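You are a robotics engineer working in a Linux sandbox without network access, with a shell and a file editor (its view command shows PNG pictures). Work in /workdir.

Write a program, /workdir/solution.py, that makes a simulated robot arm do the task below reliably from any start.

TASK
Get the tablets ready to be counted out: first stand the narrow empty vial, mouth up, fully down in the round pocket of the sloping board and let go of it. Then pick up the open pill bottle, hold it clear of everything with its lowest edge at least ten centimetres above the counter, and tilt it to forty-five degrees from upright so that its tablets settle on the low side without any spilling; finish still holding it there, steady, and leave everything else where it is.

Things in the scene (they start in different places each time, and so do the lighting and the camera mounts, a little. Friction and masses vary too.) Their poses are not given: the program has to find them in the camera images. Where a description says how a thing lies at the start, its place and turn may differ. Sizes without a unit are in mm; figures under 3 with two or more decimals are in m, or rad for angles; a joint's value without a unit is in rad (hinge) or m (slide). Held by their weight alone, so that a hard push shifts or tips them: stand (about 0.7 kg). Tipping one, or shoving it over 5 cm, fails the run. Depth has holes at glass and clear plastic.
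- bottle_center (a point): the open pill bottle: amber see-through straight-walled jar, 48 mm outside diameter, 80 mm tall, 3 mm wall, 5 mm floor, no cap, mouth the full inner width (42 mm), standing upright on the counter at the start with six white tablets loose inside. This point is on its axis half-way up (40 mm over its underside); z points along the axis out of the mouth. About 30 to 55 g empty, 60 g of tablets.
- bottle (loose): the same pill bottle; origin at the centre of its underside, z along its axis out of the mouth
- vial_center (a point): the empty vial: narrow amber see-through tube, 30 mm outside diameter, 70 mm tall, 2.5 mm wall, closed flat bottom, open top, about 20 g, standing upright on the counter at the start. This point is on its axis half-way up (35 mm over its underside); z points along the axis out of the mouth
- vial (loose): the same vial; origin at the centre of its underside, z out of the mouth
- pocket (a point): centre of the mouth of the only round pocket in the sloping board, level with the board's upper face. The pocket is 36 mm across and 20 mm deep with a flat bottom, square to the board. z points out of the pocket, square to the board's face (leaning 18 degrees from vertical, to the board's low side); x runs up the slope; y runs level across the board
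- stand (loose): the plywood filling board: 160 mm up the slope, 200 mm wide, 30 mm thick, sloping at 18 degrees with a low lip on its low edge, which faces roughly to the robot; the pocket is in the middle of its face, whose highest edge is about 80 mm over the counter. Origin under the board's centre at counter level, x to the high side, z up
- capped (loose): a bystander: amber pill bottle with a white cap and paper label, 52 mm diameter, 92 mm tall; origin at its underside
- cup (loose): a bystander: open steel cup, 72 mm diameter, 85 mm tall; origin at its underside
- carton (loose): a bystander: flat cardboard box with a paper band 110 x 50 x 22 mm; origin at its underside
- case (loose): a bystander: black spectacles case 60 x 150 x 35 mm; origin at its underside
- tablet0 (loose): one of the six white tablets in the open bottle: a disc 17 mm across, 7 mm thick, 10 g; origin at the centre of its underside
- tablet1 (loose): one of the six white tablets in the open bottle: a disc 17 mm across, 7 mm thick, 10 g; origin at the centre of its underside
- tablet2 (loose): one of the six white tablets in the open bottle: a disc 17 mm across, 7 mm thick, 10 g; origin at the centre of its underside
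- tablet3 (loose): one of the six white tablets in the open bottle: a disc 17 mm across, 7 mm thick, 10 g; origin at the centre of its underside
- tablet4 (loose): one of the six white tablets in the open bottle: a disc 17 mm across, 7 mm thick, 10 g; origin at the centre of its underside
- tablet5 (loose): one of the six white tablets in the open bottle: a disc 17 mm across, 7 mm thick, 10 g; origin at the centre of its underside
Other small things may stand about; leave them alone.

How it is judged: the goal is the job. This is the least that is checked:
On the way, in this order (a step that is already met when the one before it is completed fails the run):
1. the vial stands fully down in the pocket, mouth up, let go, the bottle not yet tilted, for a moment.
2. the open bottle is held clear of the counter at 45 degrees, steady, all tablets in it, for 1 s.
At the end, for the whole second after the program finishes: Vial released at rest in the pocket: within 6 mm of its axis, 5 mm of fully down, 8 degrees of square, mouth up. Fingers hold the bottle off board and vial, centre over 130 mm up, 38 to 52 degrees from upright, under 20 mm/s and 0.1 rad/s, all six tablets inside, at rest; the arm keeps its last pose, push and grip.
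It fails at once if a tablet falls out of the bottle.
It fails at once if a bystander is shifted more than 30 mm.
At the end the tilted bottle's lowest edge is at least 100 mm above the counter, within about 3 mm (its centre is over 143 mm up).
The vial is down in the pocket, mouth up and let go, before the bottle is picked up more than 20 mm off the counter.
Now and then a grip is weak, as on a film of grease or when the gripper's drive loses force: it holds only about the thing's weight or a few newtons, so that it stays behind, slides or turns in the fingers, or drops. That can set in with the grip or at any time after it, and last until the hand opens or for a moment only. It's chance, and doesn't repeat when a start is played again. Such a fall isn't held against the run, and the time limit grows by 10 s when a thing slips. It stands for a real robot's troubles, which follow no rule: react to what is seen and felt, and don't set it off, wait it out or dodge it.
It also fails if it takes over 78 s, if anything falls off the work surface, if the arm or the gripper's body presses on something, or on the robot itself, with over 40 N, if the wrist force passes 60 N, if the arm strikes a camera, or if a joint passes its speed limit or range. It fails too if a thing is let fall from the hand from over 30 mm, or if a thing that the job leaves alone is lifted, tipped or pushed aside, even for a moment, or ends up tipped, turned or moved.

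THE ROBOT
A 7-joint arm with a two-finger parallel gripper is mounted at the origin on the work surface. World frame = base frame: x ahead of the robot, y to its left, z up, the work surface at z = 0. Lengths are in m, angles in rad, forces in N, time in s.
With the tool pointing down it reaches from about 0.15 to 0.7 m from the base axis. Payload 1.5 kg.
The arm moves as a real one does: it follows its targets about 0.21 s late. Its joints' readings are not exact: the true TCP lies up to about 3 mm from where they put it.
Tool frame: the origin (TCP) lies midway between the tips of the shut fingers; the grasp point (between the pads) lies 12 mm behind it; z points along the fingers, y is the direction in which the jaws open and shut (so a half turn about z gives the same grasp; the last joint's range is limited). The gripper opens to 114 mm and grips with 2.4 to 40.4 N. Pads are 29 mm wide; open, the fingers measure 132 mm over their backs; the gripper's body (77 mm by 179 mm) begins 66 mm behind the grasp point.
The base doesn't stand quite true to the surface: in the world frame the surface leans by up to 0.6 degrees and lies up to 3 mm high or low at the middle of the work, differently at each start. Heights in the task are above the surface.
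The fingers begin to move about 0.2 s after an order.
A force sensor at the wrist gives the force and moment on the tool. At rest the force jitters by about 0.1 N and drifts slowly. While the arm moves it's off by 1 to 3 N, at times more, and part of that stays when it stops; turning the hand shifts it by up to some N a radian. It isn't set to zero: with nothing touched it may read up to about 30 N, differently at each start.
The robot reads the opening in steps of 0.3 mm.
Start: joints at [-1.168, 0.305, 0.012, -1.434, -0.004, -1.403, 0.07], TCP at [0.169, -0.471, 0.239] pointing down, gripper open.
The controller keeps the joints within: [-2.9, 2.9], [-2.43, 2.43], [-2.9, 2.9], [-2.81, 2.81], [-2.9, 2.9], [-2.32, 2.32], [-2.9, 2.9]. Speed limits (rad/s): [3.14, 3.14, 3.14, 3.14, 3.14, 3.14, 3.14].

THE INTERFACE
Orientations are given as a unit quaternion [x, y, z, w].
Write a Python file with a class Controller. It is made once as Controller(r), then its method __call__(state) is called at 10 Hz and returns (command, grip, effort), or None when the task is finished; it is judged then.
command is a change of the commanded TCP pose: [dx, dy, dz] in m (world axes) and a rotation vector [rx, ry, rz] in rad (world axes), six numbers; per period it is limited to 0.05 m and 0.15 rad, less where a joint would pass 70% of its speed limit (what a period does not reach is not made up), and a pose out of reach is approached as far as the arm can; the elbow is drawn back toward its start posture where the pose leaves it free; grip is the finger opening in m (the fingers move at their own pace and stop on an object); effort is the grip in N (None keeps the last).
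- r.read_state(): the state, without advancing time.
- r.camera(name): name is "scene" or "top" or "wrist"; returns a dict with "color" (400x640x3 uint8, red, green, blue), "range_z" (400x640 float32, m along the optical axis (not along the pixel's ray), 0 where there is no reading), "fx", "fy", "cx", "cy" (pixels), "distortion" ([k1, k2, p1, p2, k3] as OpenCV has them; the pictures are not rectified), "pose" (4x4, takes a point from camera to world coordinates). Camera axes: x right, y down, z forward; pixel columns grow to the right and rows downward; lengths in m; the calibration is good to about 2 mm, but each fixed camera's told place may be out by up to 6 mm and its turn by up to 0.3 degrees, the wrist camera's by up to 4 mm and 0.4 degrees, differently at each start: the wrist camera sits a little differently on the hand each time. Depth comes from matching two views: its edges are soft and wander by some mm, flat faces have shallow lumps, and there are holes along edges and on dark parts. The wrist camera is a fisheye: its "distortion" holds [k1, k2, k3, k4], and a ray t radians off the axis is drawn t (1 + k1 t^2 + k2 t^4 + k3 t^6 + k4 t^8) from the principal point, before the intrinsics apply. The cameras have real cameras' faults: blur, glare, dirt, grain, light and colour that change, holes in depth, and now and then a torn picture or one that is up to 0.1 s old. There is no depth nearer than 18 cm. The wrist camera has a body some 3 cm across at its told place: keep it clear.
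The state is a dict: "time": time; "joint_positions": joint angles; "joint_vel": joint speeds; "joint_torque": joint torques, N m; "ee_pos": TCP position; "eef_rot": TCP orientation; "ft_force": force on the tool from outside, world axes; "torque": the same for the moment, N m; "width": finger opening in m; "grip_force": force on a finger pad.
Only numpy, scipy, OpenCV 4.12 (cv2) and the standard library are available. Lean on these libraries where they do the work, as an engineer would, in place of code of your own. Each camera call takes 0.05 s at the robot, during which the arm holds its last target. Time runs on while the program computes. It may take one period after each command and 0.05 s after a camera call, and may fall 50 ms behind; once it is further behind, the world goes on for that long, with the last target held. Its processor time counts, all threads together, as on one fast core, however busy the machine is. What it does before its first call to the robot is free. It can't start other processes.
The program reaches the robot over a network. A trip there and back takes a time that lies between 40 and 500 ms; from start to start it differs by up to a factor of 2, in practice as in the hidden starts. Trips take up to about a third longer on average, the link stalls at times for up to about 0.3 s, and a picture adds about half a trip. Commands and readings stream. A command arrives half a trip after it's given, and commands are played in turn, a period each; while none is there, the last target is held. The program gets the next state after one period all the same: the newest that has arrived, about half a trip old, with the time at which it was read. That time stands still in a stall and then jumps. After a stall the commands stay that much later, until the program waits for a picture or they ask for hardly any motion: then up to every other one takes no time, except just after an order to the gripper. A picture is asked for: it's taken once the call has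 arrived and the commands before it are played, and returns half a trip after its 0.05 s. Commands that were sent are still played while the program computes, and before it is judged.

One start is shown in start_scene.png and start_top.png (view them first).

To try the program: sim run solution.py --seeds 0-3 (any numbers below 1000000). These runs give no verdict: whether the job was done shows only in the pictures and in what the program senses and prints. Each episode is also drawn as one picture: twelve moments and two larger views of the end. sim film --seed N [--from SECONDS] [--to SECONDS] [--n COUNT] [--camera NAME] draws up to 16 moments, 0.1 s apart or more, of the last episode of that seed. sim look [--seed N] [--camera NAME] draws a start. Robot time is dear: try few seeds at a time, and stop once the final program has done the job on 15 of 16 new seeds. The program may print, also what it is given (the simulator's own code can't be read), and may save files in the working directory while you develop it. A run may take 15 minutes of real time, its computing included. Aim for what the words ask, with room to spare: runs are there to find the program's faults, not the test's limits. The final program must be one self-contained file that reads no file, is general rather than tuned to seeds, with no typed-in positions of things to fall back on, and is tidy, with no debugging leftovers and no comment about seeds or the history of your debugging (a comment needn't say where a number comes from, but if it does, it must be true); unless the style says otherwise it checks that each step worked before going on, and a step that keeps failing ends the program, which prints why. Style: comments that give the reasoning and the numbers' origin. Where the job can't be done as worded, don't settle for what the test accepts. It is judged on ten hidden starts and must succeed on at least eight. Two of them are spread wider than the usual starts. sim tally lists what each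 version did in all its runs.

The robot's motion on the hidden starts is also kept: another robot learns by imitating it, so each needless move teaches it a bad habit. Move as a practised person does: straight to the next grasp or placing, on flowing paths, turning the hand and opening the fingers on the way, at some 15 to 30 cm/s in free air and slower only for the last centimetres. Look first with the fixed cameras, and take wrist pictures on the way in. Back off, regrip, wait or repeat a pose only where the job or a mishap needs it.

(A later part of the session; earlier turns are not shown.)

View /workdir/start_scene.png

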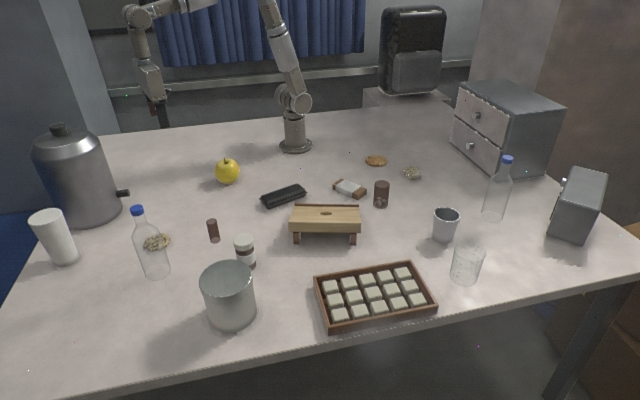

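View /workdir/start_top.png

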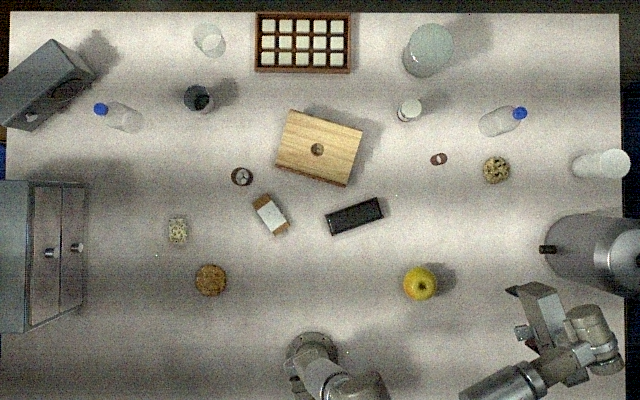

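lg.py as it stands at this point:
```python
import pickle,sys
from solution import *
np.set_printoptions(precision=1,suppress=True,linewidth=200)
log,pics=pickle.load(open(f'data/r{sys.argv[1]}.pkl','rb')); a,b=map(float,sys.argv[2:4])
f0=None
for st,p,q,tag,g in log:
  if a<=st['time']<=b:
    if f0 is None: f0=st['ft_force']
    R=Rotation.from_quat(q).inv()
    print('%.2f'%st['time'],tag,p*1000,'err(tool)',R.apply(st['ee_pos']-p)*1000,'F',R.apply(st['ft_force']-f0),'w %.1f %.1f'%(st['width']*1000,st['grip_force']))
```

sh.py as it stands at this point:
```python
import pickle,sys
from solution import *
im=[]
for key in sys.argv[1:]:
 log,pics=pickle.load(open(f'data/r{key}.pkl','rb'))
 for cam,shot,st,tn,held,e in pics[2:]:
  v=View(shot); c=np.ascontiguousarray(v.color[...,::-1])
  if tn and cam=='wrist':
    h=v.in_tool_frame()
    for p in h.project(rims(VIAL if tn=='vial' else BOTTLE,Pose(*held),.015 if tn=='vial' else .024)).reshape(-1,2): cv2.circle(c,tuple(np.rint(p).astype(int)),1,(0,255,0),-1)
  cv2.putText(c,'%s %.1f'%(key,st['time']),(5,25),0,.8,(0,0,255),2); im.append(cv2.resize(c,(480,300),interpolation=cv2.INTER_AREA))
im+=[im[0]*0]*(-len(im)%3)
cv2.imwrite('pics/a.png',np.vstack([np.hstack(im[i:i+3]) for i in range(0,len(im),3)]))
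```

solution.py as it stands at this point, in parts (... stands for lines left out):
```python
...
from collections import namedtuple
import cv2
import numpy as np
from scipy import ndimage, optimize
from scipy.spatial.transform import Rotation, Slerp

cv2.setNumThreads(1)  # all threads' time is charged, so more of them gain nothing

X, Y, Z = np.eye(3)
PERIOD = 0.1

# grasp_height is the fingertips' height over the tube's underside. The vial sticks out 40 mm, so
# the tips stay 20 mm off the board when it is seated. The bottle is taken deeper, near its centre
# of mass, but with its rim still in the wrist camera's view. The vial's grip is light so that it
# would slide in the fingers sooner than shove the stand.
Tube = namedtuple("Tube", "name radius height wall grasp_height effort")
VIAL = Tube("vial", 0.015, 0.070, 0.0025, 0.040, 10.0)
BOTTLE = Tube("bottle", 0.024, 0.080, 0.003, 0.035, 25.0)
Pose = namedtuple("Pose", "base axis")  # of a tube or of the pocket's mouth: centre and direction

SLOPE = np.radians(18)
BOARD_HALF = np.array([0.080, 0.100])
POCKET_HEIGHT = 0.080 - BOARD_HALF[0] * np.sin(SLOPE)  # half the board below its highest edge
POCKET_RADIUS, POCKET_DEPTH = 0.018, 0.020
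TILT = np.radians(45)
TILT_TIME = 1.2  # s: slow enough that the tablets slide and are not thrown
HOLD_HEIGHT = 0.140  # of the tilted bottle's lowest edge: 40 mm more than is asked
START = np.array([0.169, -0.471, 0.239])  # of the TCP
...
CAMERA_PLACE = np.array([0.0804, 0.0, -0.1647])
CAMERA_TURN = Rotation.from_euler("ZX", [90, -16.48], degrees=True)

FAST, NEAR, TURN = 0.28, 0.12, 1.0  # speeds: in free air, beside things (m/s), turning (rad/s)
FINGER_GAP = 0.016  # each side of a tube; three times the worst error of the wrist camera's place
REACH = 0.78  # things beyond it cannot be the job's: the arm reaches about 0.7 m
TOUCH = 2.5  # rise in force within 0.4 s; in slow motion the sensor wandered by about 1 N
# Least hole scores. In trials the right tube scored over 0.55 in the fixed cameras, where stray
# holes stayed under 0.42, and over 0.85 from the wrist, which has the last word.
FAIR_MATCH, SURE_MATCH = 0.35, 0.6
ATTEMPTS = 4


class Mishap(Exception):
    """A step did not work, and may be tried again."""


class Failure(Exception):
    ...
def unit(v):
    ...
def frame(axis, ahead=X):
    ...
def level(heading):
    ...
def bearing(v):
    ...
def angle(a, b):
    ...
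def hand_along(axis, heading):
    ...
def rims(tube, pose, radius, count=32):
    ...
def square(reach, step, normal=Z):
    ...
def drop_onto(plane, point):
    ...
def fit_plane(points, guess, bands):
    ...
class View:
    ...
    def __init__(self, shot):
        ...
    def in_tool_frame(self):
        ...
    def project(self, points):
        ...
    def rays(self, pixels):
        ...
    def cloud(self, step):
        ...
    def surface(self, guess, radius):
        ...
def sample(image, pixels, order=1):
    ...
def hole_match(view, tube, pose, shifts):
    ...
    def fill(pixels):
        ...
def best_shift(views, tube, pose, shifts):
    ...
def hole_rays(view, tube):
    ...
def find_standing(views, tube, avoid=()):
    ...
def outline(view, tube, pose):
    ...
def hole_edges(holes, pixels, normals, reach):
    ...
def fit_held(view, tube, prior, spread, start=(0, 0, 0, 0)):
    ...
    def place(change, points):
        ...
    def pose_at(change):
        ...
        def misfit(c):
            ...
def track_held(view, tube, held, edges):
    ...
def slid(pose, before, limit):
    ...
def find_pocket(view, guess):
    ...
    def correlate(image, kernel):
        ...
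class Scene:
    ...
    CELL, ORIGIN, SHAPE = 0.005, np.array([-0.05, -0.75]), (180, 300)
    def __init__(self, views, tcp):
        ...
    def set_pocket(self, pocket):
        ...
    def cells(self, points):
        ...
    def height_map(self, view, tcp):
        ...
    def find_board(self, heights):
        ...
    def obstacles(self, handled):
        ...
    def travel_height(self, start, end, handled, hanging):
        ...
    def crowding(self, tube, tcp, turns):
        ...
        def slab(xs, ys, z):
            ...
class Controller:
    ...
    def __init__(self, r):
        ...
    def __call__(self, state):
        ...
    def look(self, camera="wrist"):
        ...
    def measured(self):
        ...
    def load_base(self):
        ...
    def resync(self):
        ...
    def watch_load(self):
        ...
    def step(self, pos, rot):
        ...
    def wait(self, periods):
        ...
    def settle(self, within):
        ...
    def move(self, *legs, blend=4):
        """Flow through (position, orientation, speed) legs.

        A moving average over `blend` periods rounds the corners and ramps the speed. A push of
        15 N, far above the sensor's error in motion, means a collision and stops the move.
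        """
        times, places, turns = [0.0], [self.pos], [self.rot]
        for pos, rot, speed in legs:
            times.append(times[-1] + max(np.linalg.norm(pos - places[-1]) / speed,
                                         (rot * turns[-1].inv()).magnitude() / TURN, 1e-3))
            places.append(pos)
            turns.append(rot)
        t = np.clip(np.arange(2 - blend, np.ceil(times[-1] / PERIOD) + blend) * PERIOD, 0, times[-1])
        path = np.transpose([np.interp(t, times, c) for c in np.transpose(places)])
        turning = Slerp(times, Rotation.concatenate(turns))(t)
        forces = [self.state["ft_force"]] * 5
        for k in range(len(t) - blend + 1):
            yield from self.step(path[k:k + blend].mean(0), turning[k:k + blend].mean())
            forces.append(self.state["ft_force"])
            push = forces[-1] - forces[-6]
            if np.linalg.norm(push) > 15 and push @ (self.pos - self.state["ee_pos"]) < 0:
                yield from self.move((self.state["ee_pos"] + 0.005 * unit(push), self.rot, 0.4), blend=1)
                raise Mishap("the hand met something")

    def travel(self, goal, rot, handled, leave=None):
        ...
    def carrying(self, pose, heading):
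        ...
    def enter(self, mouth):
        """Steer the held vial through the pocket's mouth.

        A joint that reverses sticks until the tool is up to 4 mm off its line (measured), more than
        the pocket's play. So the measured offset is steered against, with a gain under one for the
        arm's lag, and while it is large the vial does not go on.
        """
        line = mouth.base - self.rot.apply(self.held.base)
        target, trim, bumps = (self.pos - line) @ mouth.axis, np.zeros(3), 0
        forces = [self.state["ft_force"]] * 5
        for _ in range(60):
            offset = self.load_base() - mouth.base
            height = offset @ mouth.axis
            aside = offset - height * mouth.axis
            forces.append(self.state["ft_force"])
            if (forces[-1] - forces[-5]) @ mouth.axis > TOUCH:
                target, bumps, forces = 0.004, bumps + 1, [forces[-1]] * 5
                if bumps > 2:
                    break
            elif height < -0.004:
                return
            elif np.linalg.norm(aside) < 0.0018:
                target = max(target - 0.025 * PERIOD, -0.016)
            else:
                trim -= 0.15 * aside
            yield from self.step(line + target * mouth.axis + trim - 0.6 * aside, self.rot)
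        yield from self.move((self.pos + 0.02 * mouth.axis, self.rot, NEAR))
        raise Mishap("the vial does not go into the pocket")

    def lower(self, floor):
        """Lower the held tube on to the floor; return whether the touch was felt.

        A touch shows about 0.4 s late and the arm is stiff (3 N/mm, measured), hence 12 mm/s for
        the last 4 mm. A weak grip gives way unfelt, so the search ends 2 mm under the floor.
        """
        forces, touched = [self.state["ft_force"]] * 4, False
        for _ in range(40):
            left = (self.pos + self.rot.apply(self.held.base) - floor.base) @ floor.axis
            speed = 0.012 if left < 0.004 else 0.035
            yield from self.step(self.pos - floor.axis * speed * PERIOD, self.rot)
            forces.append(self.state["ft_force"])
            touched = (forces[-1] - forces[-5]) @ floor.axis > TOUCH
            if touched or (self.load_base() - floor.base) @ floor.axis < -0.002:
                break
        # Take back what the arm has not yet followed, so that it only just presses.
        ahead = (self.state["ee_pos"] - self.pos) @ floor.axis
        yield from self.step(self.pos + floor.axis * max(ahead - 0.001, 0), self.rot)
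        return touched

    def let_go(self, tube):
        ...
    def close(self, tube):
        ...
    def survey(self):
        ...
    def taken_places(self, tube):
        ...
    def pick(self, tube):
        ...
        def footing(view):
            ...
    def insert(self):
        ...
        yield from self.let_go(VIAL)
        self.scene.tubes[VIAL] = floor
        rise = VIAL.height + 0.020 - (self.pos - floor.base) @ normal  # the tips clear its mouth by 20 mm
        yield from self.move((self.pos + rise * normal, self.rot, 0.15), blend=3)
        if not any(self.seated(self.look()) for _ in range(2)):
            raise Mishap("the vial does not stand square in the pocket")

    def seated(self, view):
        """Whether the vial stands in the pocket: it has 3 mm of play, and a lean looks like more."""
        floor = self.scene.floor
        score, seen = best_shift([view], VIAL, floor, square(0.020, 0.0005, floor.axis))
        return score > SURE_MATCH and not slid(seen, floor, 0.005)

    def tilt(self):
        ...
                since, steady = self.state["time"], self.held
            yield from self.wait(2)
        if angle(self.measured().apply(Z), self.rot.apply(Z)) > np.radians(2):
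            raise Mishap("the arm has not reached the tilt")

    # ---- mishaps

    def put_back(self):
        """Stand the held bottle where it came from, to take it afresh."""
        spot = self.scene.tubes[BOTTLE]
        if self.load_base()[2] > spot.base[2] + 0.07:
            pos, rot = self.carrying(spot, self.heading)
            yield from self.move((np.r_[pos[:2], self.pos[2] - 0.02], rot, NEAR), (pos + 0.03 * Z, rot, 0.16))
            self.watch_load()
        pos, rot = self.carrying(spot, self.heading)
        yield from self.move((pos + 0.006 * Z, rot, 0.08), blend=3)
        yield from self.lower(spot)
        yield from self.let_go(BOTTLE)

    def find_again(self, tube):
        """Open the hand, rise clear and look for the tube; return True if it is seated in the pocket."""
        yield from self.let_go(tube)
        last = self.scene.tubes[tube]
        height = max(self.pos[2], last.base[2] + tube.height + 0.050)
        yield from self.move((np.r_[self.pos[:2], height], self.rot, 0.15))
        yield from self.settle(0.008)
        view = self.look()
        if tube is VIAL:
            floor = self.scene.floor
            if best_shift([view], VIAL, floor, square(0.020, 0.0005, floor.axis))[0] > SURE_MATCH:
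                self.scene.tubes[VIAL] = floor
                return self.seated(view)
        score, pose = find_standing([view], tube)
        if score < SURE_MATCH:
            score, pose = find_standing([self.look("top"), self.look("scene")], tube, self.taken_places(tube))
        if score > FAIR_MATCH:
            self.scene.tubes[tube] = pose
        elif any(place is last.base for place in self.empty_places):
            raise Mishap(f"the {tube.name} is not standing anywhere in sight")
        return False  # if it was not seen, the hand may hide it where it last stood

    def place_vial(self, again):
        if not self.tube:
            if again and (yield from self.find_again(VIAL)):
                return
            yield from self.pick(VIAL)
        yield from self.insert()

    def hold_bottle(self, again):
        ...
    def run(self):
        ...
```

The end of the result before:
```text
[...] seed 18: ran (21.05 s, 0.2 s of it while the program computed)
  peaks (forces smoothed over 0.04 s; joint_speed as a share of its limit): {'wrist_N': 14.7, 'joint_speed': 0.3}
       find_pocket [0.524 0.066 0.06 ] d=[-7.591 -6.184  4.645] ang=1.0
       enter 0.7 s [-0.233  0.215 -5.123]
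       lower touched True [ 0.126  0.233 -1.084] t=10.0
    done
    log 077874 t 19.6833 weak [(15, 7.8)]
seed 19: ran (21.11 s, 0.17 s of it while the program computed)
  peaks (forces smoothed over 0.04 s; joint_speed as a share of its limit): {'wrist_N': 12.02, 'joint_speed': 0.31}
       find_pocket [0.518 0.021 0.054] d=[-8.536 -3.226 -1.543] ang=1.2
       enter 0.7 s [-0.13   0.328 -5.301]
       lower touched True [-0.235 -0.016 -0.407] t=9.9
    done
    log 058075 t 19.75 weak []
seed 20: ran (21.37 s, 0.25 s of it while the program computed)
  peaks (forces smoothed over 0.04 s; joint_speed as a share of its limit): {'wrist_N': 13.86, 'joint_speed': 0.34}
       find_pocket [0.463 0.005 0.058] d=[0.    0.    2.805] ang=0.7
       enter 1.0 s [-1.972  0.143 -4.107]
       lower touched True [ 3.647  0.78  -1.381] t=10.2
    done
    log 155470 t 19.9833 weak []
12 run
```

```bash
cd /workdir; python3 - <<'E'
s=open('solution.py').read()
s=s.replace("speed = 0.012 if left < 0.004 else 0.035","speed = 0.008 if left < 0.003 else 0.030").replace("hence 12 mm/s for\n        the last 4 mm.","hence 8 mm/s for\n        the last 3 mm.")
open('solution.py','w').write(s)
E
cat > f1.py <<'E'

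_D=Controller; _fp=find_pocket; _n=[0]
def find_pocket(v,g):
    p=_fp(v,g); _n[0]+=1
    return Pose(p.base+frame(p.axis,Z)[:,1]*.006,p.axis) if _n[0]==1 else p
class Controller(_D):
    once=True
    def tilt(s):
        yield from super().tilt()
        if s.once: s.once=False; raise Mishap('injected')
E
cat > f2.py <<'E'

_D=Controller
class Controller(_D):
    once=True; once2=True
    def lower(s,f):
        r=yield from super().lower(f)
        if s.once:
            s.once=False; F=frame(f.axis,Z)
            pos,rot=s.carrying(Pose(f.base+F[:,0]*.0025+f.axis*.004,unit(f.axis-F[:,0]*.24)),bearing(-f.axis))
            yield from s.move((pos,rot,.01)); yield from s.wait(5)
        return r
    def step(s,p,r):
        if s.tube is BOTTLE and s.once2 and s.state['ee_pos'][2]>.048:
            s.once2=False; s.grip=.0495
            yield from super().step(p,r); s.grip=0; return
        yield from super().step(p,r)
E
cat > f3.py <<'E'

_D=Controller
class Controller(_D):
    once=True
    def step(s,p,r):
        if s.tube is VIAL and s.once and s.pos[2]>.12:
            s.once=False; s.grip=.036
            yield from super().step(p,r); yield np.zeros(6); s.grip=0; return
        yield from super().step(p,r)
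E
for k in 1 2 3; do cat solution.py dev_tail.py f$k.py > inj$k.py; sim run inj$k.py --seeds 2$k-2$k | grep -v -e printed; done
```

```text
seed 21: ran (42.66 s, 0.12 s of it while the program computed)
  peaks (forces smoothed over 0.04 s; joint_speed as a share of its limit): {'wrist_N': 11.44, 'joint_speed': 0.27}
       best_shift vial 0.90 [ 0.461 -0.296  0.004] d=[ 0.    -4.5    0.036]
       find_pocket [0.674 0.108 0.055] d=[-8.589 -6.214 -0.12 ] ang=0.2
    15.0 s, placing the vial: the vial does not go into the pocket
       find_pocket [0.675 0.108 0.055] d=[-0.954 -5.505 -0.151] ang=0.1
       enter 0.7 s [-0.084  0.101 -4.446]
       lower touched True [ 0.091  0.505 -0.246] t=18.9
       best_shift vial 0.92 [0.678 0.106 0.035] d=[-2.861 -0.081 -0.899]
       best_shift bottle 0.91 [0.414 0.399 0.002] d=[-1.   -5.    0.03]
    29.0 s, tilting the bottle: injected
       lower touched True [ 0.391  0.873 -0.043] t=32.4
       best_shift bottle 0.90 [0.414 0.4   0.002] d=[-1.   -1.    0.01]
    done
    log 087882 t 41.275 weak []
seed 21 drawn, picture: /workdir/pics/film_45_21.png
1 run
seed 22: ran (21.55 s, 0.15 s of it while the program computed)
  peaks (forces smoothed over 0.04 s; joint_speed as a share of its limit): {'wrist_N': 32.75, 'joint_speed': 0.37}
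       best_shift vial 0.90 [ 0.395 -0.282 -0.001] d=[ 5.    -0.5   -0.001]
       find_pocket [0.505 0.085 0.052] d=[ 1.897 -2.518 -3.489] ang=0.7
       enter 0.7 s [-0.466  0.266 -5.048]
       lower touched True [ 1.292  0.366 -1.069] t=10.3
       best_shift vial 0.80 [0.511 0.085 0.032] d=[-0.948 -0.99  -0.346]
       best_shift bottle 0.88 [ 0.532  0.375 -0.003] d=[ 2.    -0.    -0.001]
    18.4 s, tilting the bottle: the grip has lost its force
    19.3 s, tilting the bottle: the hand met something
    19.6 s, tilting the bottle: the hand met something
    20.2 s, tilting the bottle: the hand met something
    stopped: tilting the bottle failed 4 times
    log 060981 t 20.175 weak [(18, 0.1), (18, 3.9)]
seed 22 drawn, picture: /workdir/pics/film_46_22.png
1 run
seed 23: ran (18.32 s, 0.21 s of it while the program computed)
  peaks (forces smoothed over 0.04 s; joint_speed as a share of its limit): {'wrist_N': 1.1, 'joint_speed': 0.32}
       best_shift vial 0.91 [0.558 0.31  0.005] d=[ 0.5    1.    -0.006]
    8.0 s, placing the vial: the vial has left the fingers
       best_shift vial 0.01 [0.57  0.07  0.037] d=[ 0.    -4.483  0.387]
       best_shift vial 0.01 [0.217 0.161 0.006] d=[ 15.    -23.999   0.209]
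       best_shift vial 0.01 [0.189 0.167 0.006] d=[-12.5   -18.      0.081]
    12.3 s, placing the vial: the vial is not where it was expected
       best_shift vial 0.00 [0.551 0.054 0.032] d=[-19.092 -20.439  -4.214]
    13.3 s, placing the vial: the vial is not standing anywhere in sight
       best_shift vial 0.00 [0.551 0.054 0.032] d=[-19.092 -20.439  -4.214]
       best_shift vial 0.53 [0.602 0.282 0.005] d=[-15.     13.999  -0.145]
       best_shift vial 0.53 [0.602 0.282 0.005] d=[-14.5    13.999  -0.14 ]
    17.0 s, placing the vial: the vial is not where it was expected
    stopped: placing the vial failed 4 times
    log 190701 t 16.5917 weak [(8, 0.0)]
seed 23 drawn, picture: /workdir/pics/film_47_23.png
1 run
```

```bash
cd /workdir; python3 lg.py 060981 17.2 21; python3 sh.py 060981 190701
```

View /workdir/pics/a.png

```text
17.41 hold_bottle/tilt/move/step [532.4 375.1  41.5] err(tool) [ 0.3  0.8 10.1] F [0. 0. 0.] w 48.0 25.0
17.51 hold_bottle/tilt/move/step [532.4 375.1  49.8] err(tool) [ 0.3  0.8 18.5] F [ 0.1  0.  -0.3] w 48.0 25.0
17.61 hold_bottle/tilt/move/step [532.4 375.1  54.8] err(tool) [ 0.3  0.8 23.5] F [ 0.5  0.3 -0.3] w 48.0 25.0
17.71 hold_bottle/tilt/move/step [532.4 375.1  56.5] err(tool) [-2.8  0.6 24.7] F [0.3 0.3 3.2] w 48.0 25.0
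17.81 hold_bottle/tilt/move/step [532.4 375.1  59.7] err(tool) [-5.1  0.5 22.5] F [-0.4  0.3  2.2] w 48.0 25.0
18.07 hold_bottle/tilt/move/step [532.4 375.1  66.1] err(tool) [-0.4 -0.4 13. ] F [-0.3 -0.2  2.3] w 48.0 25.0
18.18 hold_bottle/tilt/move/step [532.4 375.1  75.7] err(tool) [-0.1 -0.6 20.9] F [-0.3 -0.2  2.4] w 48.0 25.0
18.27 hold_bottle/tilt/move/step [532.4 375.1  88.5] err(tool) [-0.1 -0.7 31.3] F [-0.  -0.2  2.9] w 48.7 3.9
18.37 hold_bottle/put_back/move/step [532.4 375.2  85.8] err(tool) [ 0.2 -0.7 24.1] F [0.5 0.2 2.1] w 49.0 0.1
18.48 hold_bottle/put_back/move/step [532.4 375.2  80.5] err(tool) [ 0.1 -0.6 11.3] F [0.7 0.6 2.6] w 47.7 25.0
18.57 hold_bottle/put_back/move/step [532.4 375.3  72.5] err(tool) [ 0.4 -0.3 -6.1] F [0.4 0.2 0.9] w 47.7 25.0
18.68 hold_bottle/put_back/move/step [532.5 375.5  64.5] err(tool) [  1.2  -0.1 -18.7] F [-0.1  0.1  1.8] w 47.7 25.0
18.77 hold_bottle/put_back/move/step [532.5 375.6  56.5] err(tool) [  1.   -0.1 -26.6] F [ 0.1 -0.1  2.2] w 47.7 25.0
18.88 hold_bottle/put_back/move/step [532.5 375.7  48.5] err(tool) [  1.8  -0.2 -31.8] F [ 0.2 -0.3  2.9] w 47.7 25.0
18.98 hold_bottle/put_back/move/step [532.5 375.7  42.3] err(tool) [  2.2  -0.3 -32.5] F [-0.2 -0.1  1.7] w 47.7 25.0
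19.07 hold_bottle/put_back/move/step [532.5 375.8  38.6] err(tool) [  1.5  -0.5 -27. ] F [-0.3  0.4  2.1] w 47.7 25.0
19.18 hold_bottle/put_back/move/move/step [534.3 377.1  67.3] err(tool) [ 0.5 -0.1  5. ] F [ -2.1   0.6 -17.5] w 47.7 25.0
19.27 hold_bottle/put_back/move/step [534.1 376.9  64.6] err(tool) [4.6 0.1 2.6] F [ -3.6  -0.7 -26. ] w 47.7 25.0
19.38 hold_bottle/put_back/move/step [533.8 376.7  59.3] err(tool) [ 9.1  0.5 -2.7] F [ -0.6   0.1 -22.4] w 47.7 25.0
19.47 hold_bottle/put_back/move/move/step [542.5 382.2  57.7] err(tool) [-1.8 -0.1 -4.7] F [  2.4  -0.2 -10.6] w 47.7 25.0
19.57 hold_bottle/put_back/move/step [541.4 381.5  55.5] err(tool) [-4.3  0.1 -7.1] F [ 1.3  0.1 -5.8] w 47.7 25.0
19.67 hold_bottle/put_back/move/step [539.1 380.   50.9] err(tool) [ -2.    0.1 -11.8] F [ 0.6  0.1 -3.2] w 47.7 25.0
19.77 hold_bottle/put_back/move/step [535.8 377.9  44.2] err(tool) [  3.1   0.4 -18.2] F [-1.4 -0.3 -7.4] w 47.7 25.0
19.88 hold_bottle/put_back/move/step [533.6 376.5  39.8] err(tool) [  9.    0.5 -22.4] F [ -1.    0.2 -11.5] w 47.7 25.0
19.98 hold_bottle/put_back/move/step [532.5 375.8  37.7] err(tool) [ 12.4   0.6 -24.3] F [ -0.8   0.4 -15.4] w 47.7 25.0
20.07 hold_bottle/put_back/move/move/step [543.7 382.8  67. ] err(tool) [ 0.9 -0.1  4.9] F [ -2.2   0.4 -23.9] w 47.7 25.0
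20.18  [543.7 382.8  67. ] err(tool) [2.9 0.2 5.2] F [ -2.4  -1.1 -31.5] w 47.7 25.1
```

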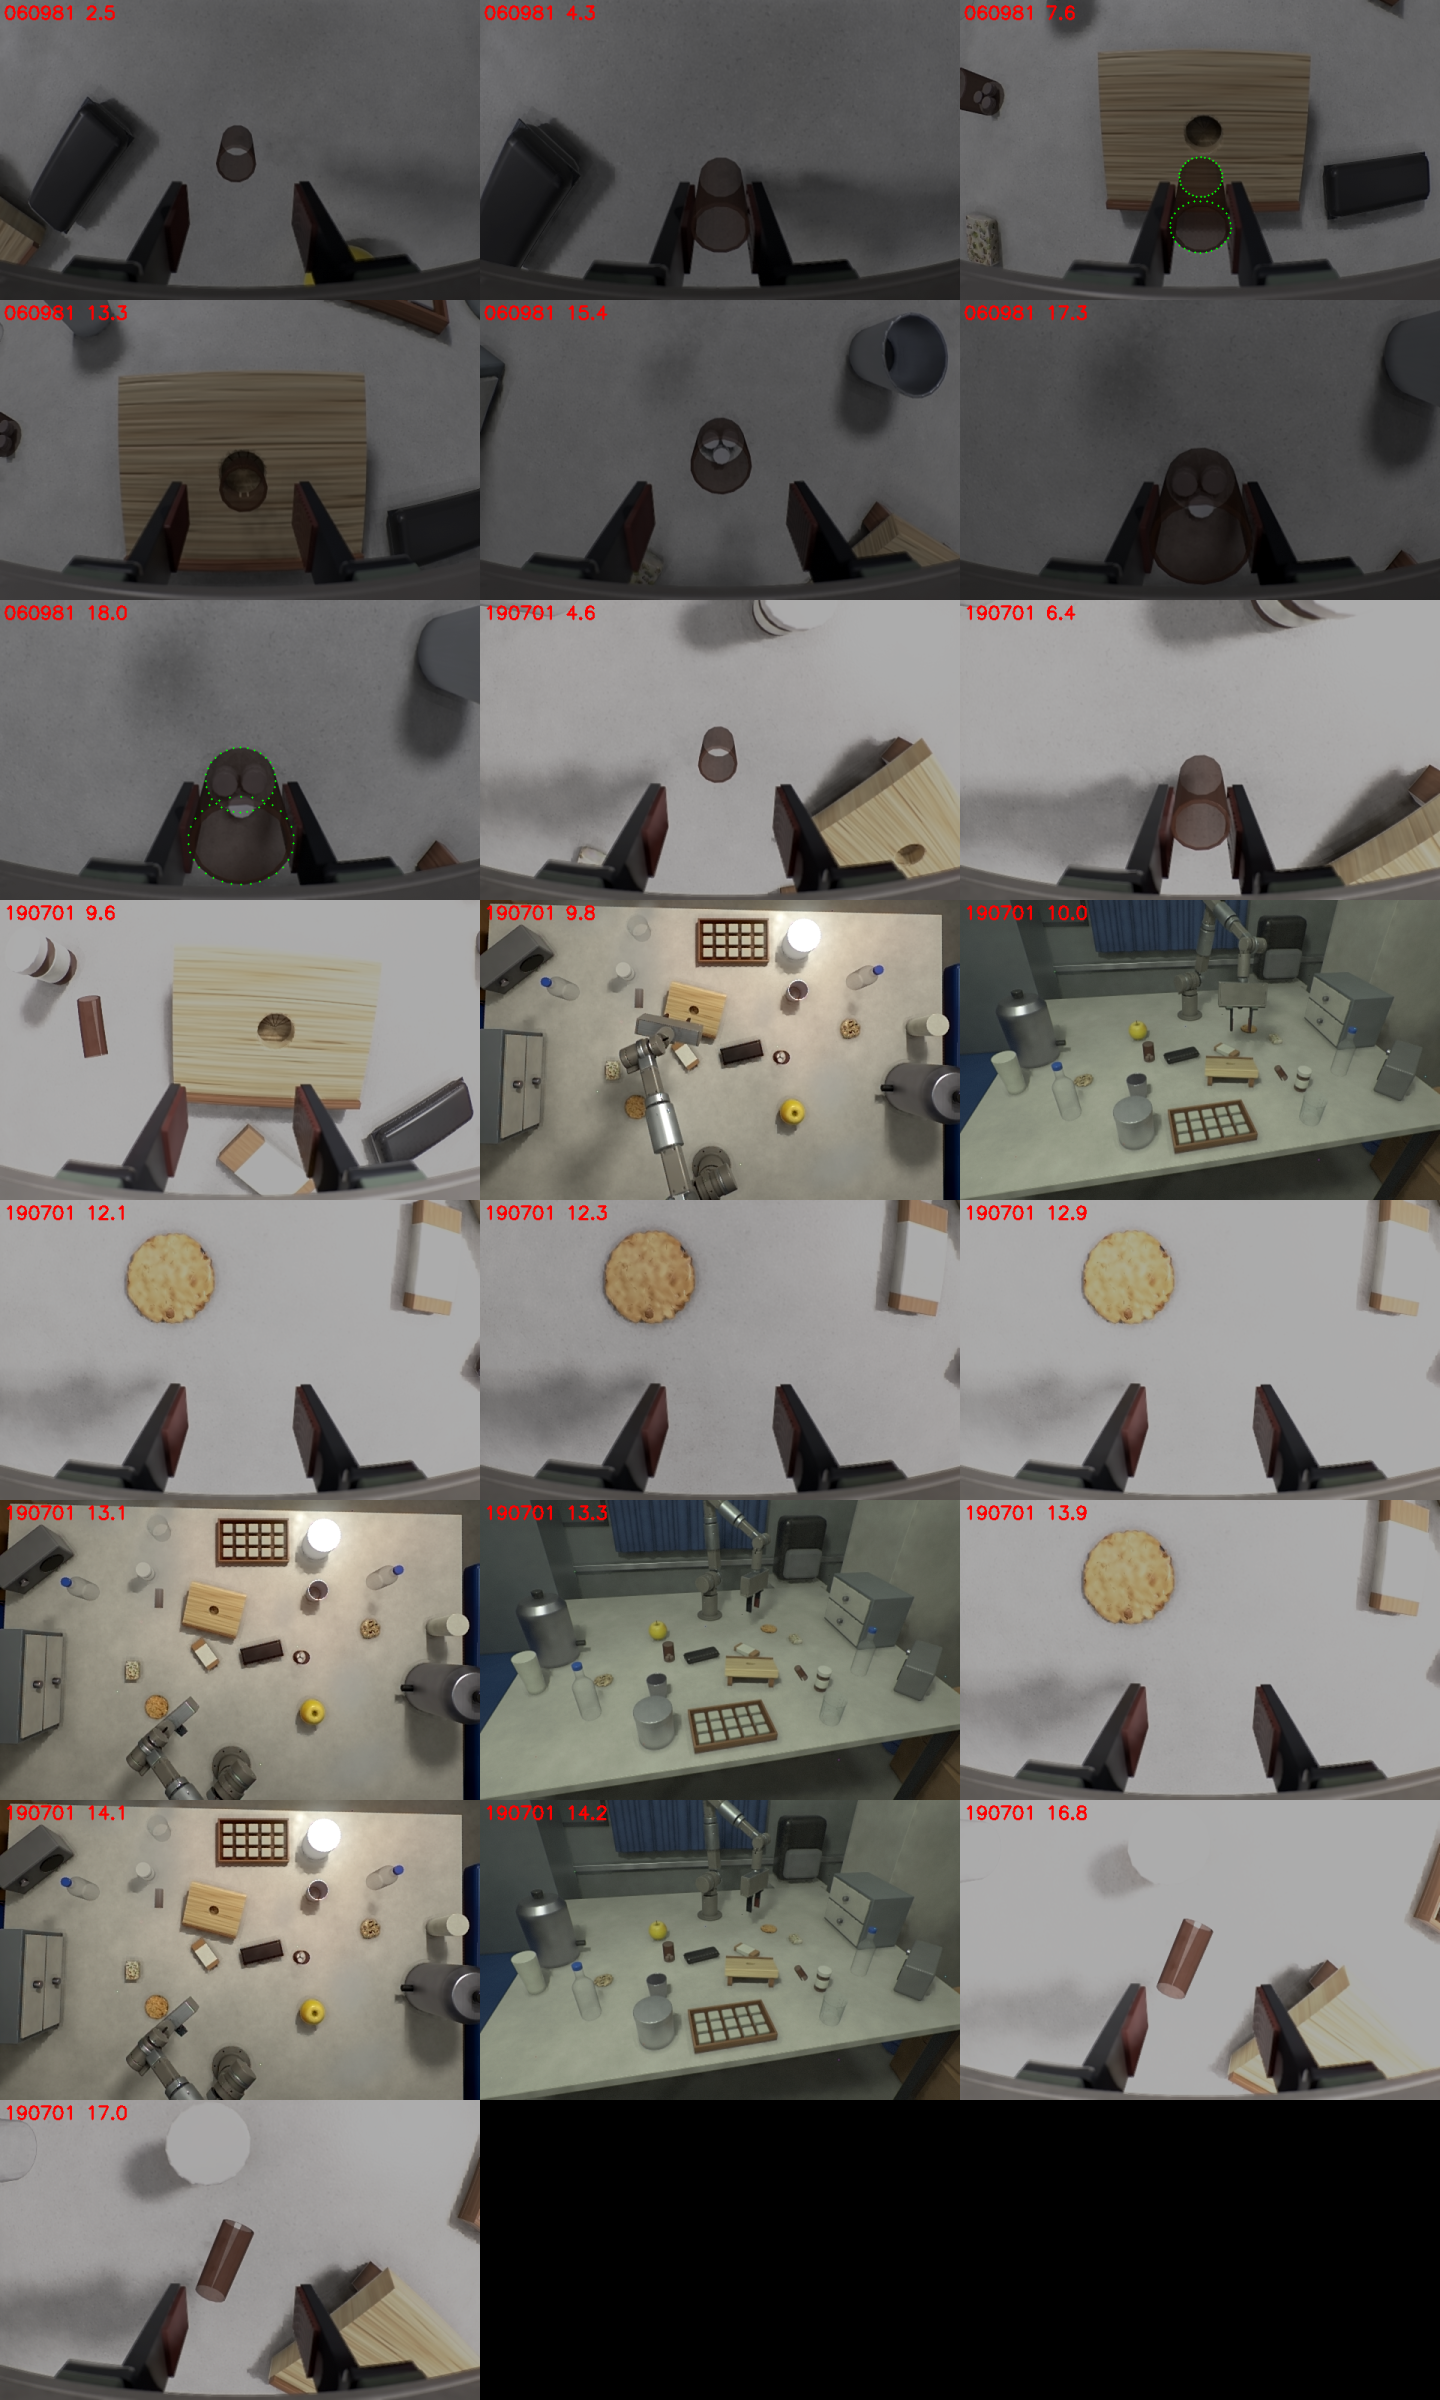

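```bash
cd /workdir; python3 - <<'E'
s=open('solution.py').read()
def rep(a,b):
    global s
    assert s.count(a)==1,(s.count(a),a); s=s.replace(a,b)
def between(a,b,new):
    global s
    i=s.index(a); j=s.index(b,i); s=s[:i]+new+s[j:]
between('    def put_back','    def place_vial','''    def put_back(self):
        """Stand the held bottle where it came from, to take it afresh."""
        spot = self.scene.tubes[BOTTLE]
        for height in (0.035, 0.008):  # looking again on the way, as it may still be sliding
            self.watch_load()
            pos, rot = self.carrying(spot, self.heading)
            if self.pos[2] > pos[2] + height:
                yield from self.move((np.r_[pos[:2], self.pos[2]], rot, NEAR), (pos + height * Z, rot, NEAR))
        yield from self.lower(spot)
        yield from self.let_go(BOTTLE)

    def find_again(self, tube):
        """Open the hand, rise clear and look for the tube; return True if it is seated in the pocket."""
        yield from self.let_go(tube)
        last = self.scene.tubes[tube]
        height = max(self.pos[2], last.base[2] + tube.height + 0.050)
        yield from self.move((np.r_[self.pos[:2], height], self.rot, 0.15))
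        yield from self.settle(0.008)
        view = self.look()
        if tube is VIAL and self.in_pocket(view)[0] > SURE_MATCH:
            self.scene.tubes[VIAL] = self.scene.floor
            return self.seated(view)
        score, pose = find_standing([view], tube)
        if score > SURE_MATCH:
            self.scene.tubes[tube] = pose
        elif any(place is last.base for place in self.empty_places):
            score, pose = find_standing([self.look("top"), self.look("scene")], tube, self.taken_places(tube))
            if score < GOOD_MATCH:
                # The clear floor does not show, so a fallen vial could not be stood mouth up for sure.
                raise Failure(f"the {tube.name} is not standing anywhere in sight: it may have fallen over")
            self.scene.tubes[tube] = pose
        return False  # if it was not seen, the hand may be hiding it where it last stood

''')
between('    def seated','    def tilt','''    def in_pocket(self, view, lean=0.0):
        """The best score and pose for the vial in the pocket, leaning down the slope by this much."""
        floor = self.scene.floor
        axis = floor.axis * np.cos(lean) - frame(floor.axis, Z)[:, 0] * np.sin(lean)
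        return best_shift([view], VIAL, Pose(floor.base, axis), square(0.020, 0.0005, floor.axis))

    def seated(self, view):
        """Whether the vial stands in the pocket, within its play and nearer square than 12 degrees."""
        score, seen = self.in_pocket(view)
        leaning = self.in_pocket(view, np.radians(12))[0]
        return score > max(SURE_MATCH, leaning) and not slid(seen, self.scene.floor, 0.006)

''')
between('# Least hole scores','ATTEMPTS = 4','''# Least hole scores. In trials the right tube scored over 0.55 in the fixed cameras, where stray
# holes stayed under 0.42, and 0.8 or more from the wrist. The first guess may be a poor one, since
# the wrist camera checks it.
FAIR_MATCH, GOOD_MATCH, SURE_MATCH = 0.35, 0.45, 0.65
''')
rep('if bumps > 2:','if bumps > 1:')
rep('''self.rot, 0.4), blend=1)
''','''self.rot, 0.4), blend=1)
                yield from self.wait(4)
''')
rep('0.0025, 0.040, 10.0)','0.0025, 0.035, 10.0)')
rep('''The vial sticks out 40 mm, so
# the tips stay 20 mm off the board when it is seated. The bottle is taken deeper, near its centre
# of mass, but with its rim still in the wrist camera's view. The vial's grip is light so that it
# would slide in the fingers sooner than shove the stand.''','''Both are taken deep, for room
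# to slide in a weak grip, but the tips stay 15 mm off the board when the vial is seated, and the
# bottle's rim stays in the wrist camera's view. The vial's grip is light so that it would slide in
# the fingers sooner than shove the stand.''')
open('solution.py','w').write(s)
E
cat > v.py <<'E'
import pickle,glob
from solution import *
np.set_printoptions(precision=1,suppress=True)
for f in sorted(glob.glob('data/r*.pkl')):
  log,pics=pickle.load(open(f,'rb'))
  k=[i for i,p in enumerate(pics) if p[3]=='vial']
  if not k or k[-1]+1>=len(pics): continue
  c=Controller(None); c.scene=Scene([View(pics[0][1]),View(pics[1][1])],pics[0][2]['ee_pos'])
  c.scene.set_pocket(find_pocket(View(pics[k[0]][1]),c.scene.pocket)); v=View(pics[k[-1]+1][1])
  print(f[6:12],[round(float(c.in_pocket(v,np.radians(a))[0]),2) for a in (-12,-6,0,6,12)],(c.in_pocket(v)[1].base-c.scene.floor.base)@frame(c.scene.floor.axis,Z)*1000,c.seated(v))
E
python3 v.py
cat > f2.py <<'E'

_D=Controller
class Controller(_D):
    once=True; once2=True
    def seated(s,v):
        r=super().seated(v); s.n=getattr(s,'n',0)+1; return r and s.n>3
    def step(s,p,r):
        if s.tube is BOTTLE and s.once2 and s.state['ee_pos'][2]>.048:
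            s.once2=False; s.grip=.0495
            yield from super().step(p,r); s.grip=0; return
        yield from super().step(p,r)
E
cat solution.py dev_tail.py f2.py > inj2.py; sim run inj2.py --seeds 22-22 | grep -v -e printed
```

```text
002235 [0.42, 0.62, 0.92, 0.83, 0.76] [-1.1 -0.3 -0. ] True
005329 [0.36, 0.59, 0.94, 0.85, 0.78] [-0.1  0.5  0. ] True
021655 [0.37, 0.58, 0.92, 0.83, 0.77] [-0.8 -0.8 -0. ] True
032997 [0.36, 0.58, 0.94, 0.85, 0.78] [-1.6  0.8 -0. ] True
033253 [0.37, 0.59, 0.94, 0.84, 0.77] [-0.1  0.5  0. ] True
033389 [0.42, 0.62, 0.91, 0.82, 0.75] [-0.4 -0.6  0. ] True
038899 [0.41, 0.6, 0.9, 0.84, 0.77] [-2.1  0.2 -0. ] True
045823 [0.36, 0.57, 0.94, 0.84, 0.77] [-2.2  0.6  0. ] True
054519 [0.36, 0.57, 0.95, 0.85, 0.78] [-1.5 -0.3  0. ] True
058075 [0.37, 0.58, 0.96, 0.86, 0.79] [-1.7  0.6 -0. ] True
060981 [0.37, 0.66, 0.8, 0.59, 0.48] [-1.1 -0.9 -0. ] True
065654 [0.37, 0.59, 0.93, 0.84, 0.78] [-1.   0.6 -0. ] True
071601 [0.38, 0.59, 0.94, 0.85, 0.78] [-1.1 -1.8 -0. ] True
073210 [0.39, 0.61, 0.92, 0.83, 0.76] [-2.7 -1.1  0. ] True
074391 [0.39, 0.6, 0.92, 0.82, 0.76] [-0.   0.5  0. ] True
077874 [0.38, 0.6, 0.93, 0.84, 0.78] [-2.1 -0.  -0. ] True
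079090 [0.39, 0.59, 0.93, 0.84, 0.77] [-1.1  0.4 -0. ] True
087882 [0.38, 0.57, 0.92, 0.85, 0.78] [-2.1 -0.1 -0. ] True
089936 [0.38, 0.61, 0.95, 0.86, 0.79] [-0.7 -0.9 -0. ] True
109047 [0.4, 0.62, 0.89, 0.81, 0.75] [-1.  -0.3 -0. ] True
155470 [0.39, 0.59, 0.91, 0.84, 0.77] [1.  0.5 0. ] True
162086 [0.41, 0.62, 0.93, 0.84, 0.77] [-2.5 -0.2 -0. ] True
183958 [0.4, 0.61, 0.9, 0.82, 0.75] [-0.9 -1.1 -0. ] True
seed 22: ran (37.77 s, 0.12 s of it while the program computed)
  peaks (forces smoothed over 0.04 s; joint_speed as a share of its limit): {'wrist_N': 9.8, 'joint_speed': 0.31}
       best_shift vial 0.89 [ 0.395 -0.282 -0.001] d=[ 5.    -0.5    0.001]
       find_pocket [0.505 0.086 0.052] d=[ 1.897 -2.017 -3.51 ] ang=0.7
       enter 0.7 s [-0.819  0.211 -5.167]
       lower touched True [ 1.547  0.432 -1.038] t=10.2
       best_shift vial 0.94 [0.511 0.085 0.033] d=[-0.474 -1.495 -0.201]
       best_shift vial 0.79 [0.522 0.086 0.036] d=[10.434 -0.598  3.468]
       best_shift vial 0.94 [0.511 0.085 0.033] d=[-0.474 -1.495 -0.201]
       best_shift vial 0.77 [0.522 0.086 0.036] d=[10.434 -0.598  3.468]
    11.6 s, placing the vial: the vial does not stand square in the pocket
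       best_shift vial 0.93 [0.511 0.085 0.033] d=[-0.474 -1.495 -0.201]
       best_shift vial 0.93 [0.511 0.085 0.033] d=[-0.474 -1.495 -0.201]
       best_shift vial 0.77 [0.523 0.086 0.036] d=[10.908 -0.603  3.626]
       best_shift vial 0.90 [0.51  0.085 0.032] d=[-1.423 -0.987 -0.5  ]
       find_pocket [0.505 0.085 0.052] d=[ 0.    -0.5   -0.026] ang=0.1
       enter 0.7 s [-0.055 -0.23  -4.95 ]
       lower touched True [ 0.37   0.354 -0.513] t=19.2
       best_shift vial 0.89 [0.509 0.085 0.032] d=[-2.371 -0.978 -0.821]
       best_shift vial 0.77 [0.521 0.086 0.036] d=[ 9.008 -0.082  3.015]
       best_shift bottle 0.89 [ 0.532  0.375 -0.003] d=[ 1.5   -0.    -0.001]
    25.6 s, tilting the bottle: the grip has lost its force
       track_held bottle d=[-0.6  0.  30.5] ang=0.1 edges 110 now 109
       lower touched True [ 1.073  1.114 -0.324] t=27.5
       best_shift bottle 0.90 [ 0.532  0.376 -0.004] d=[-1.5   -1.     0.002]
    done
    log 060981 t 36.3833 weak [(26, 0.2), (26, 4.0)]
seed 22 drawn, picture: /workdir/pics/film_48_22.png
1 run
```

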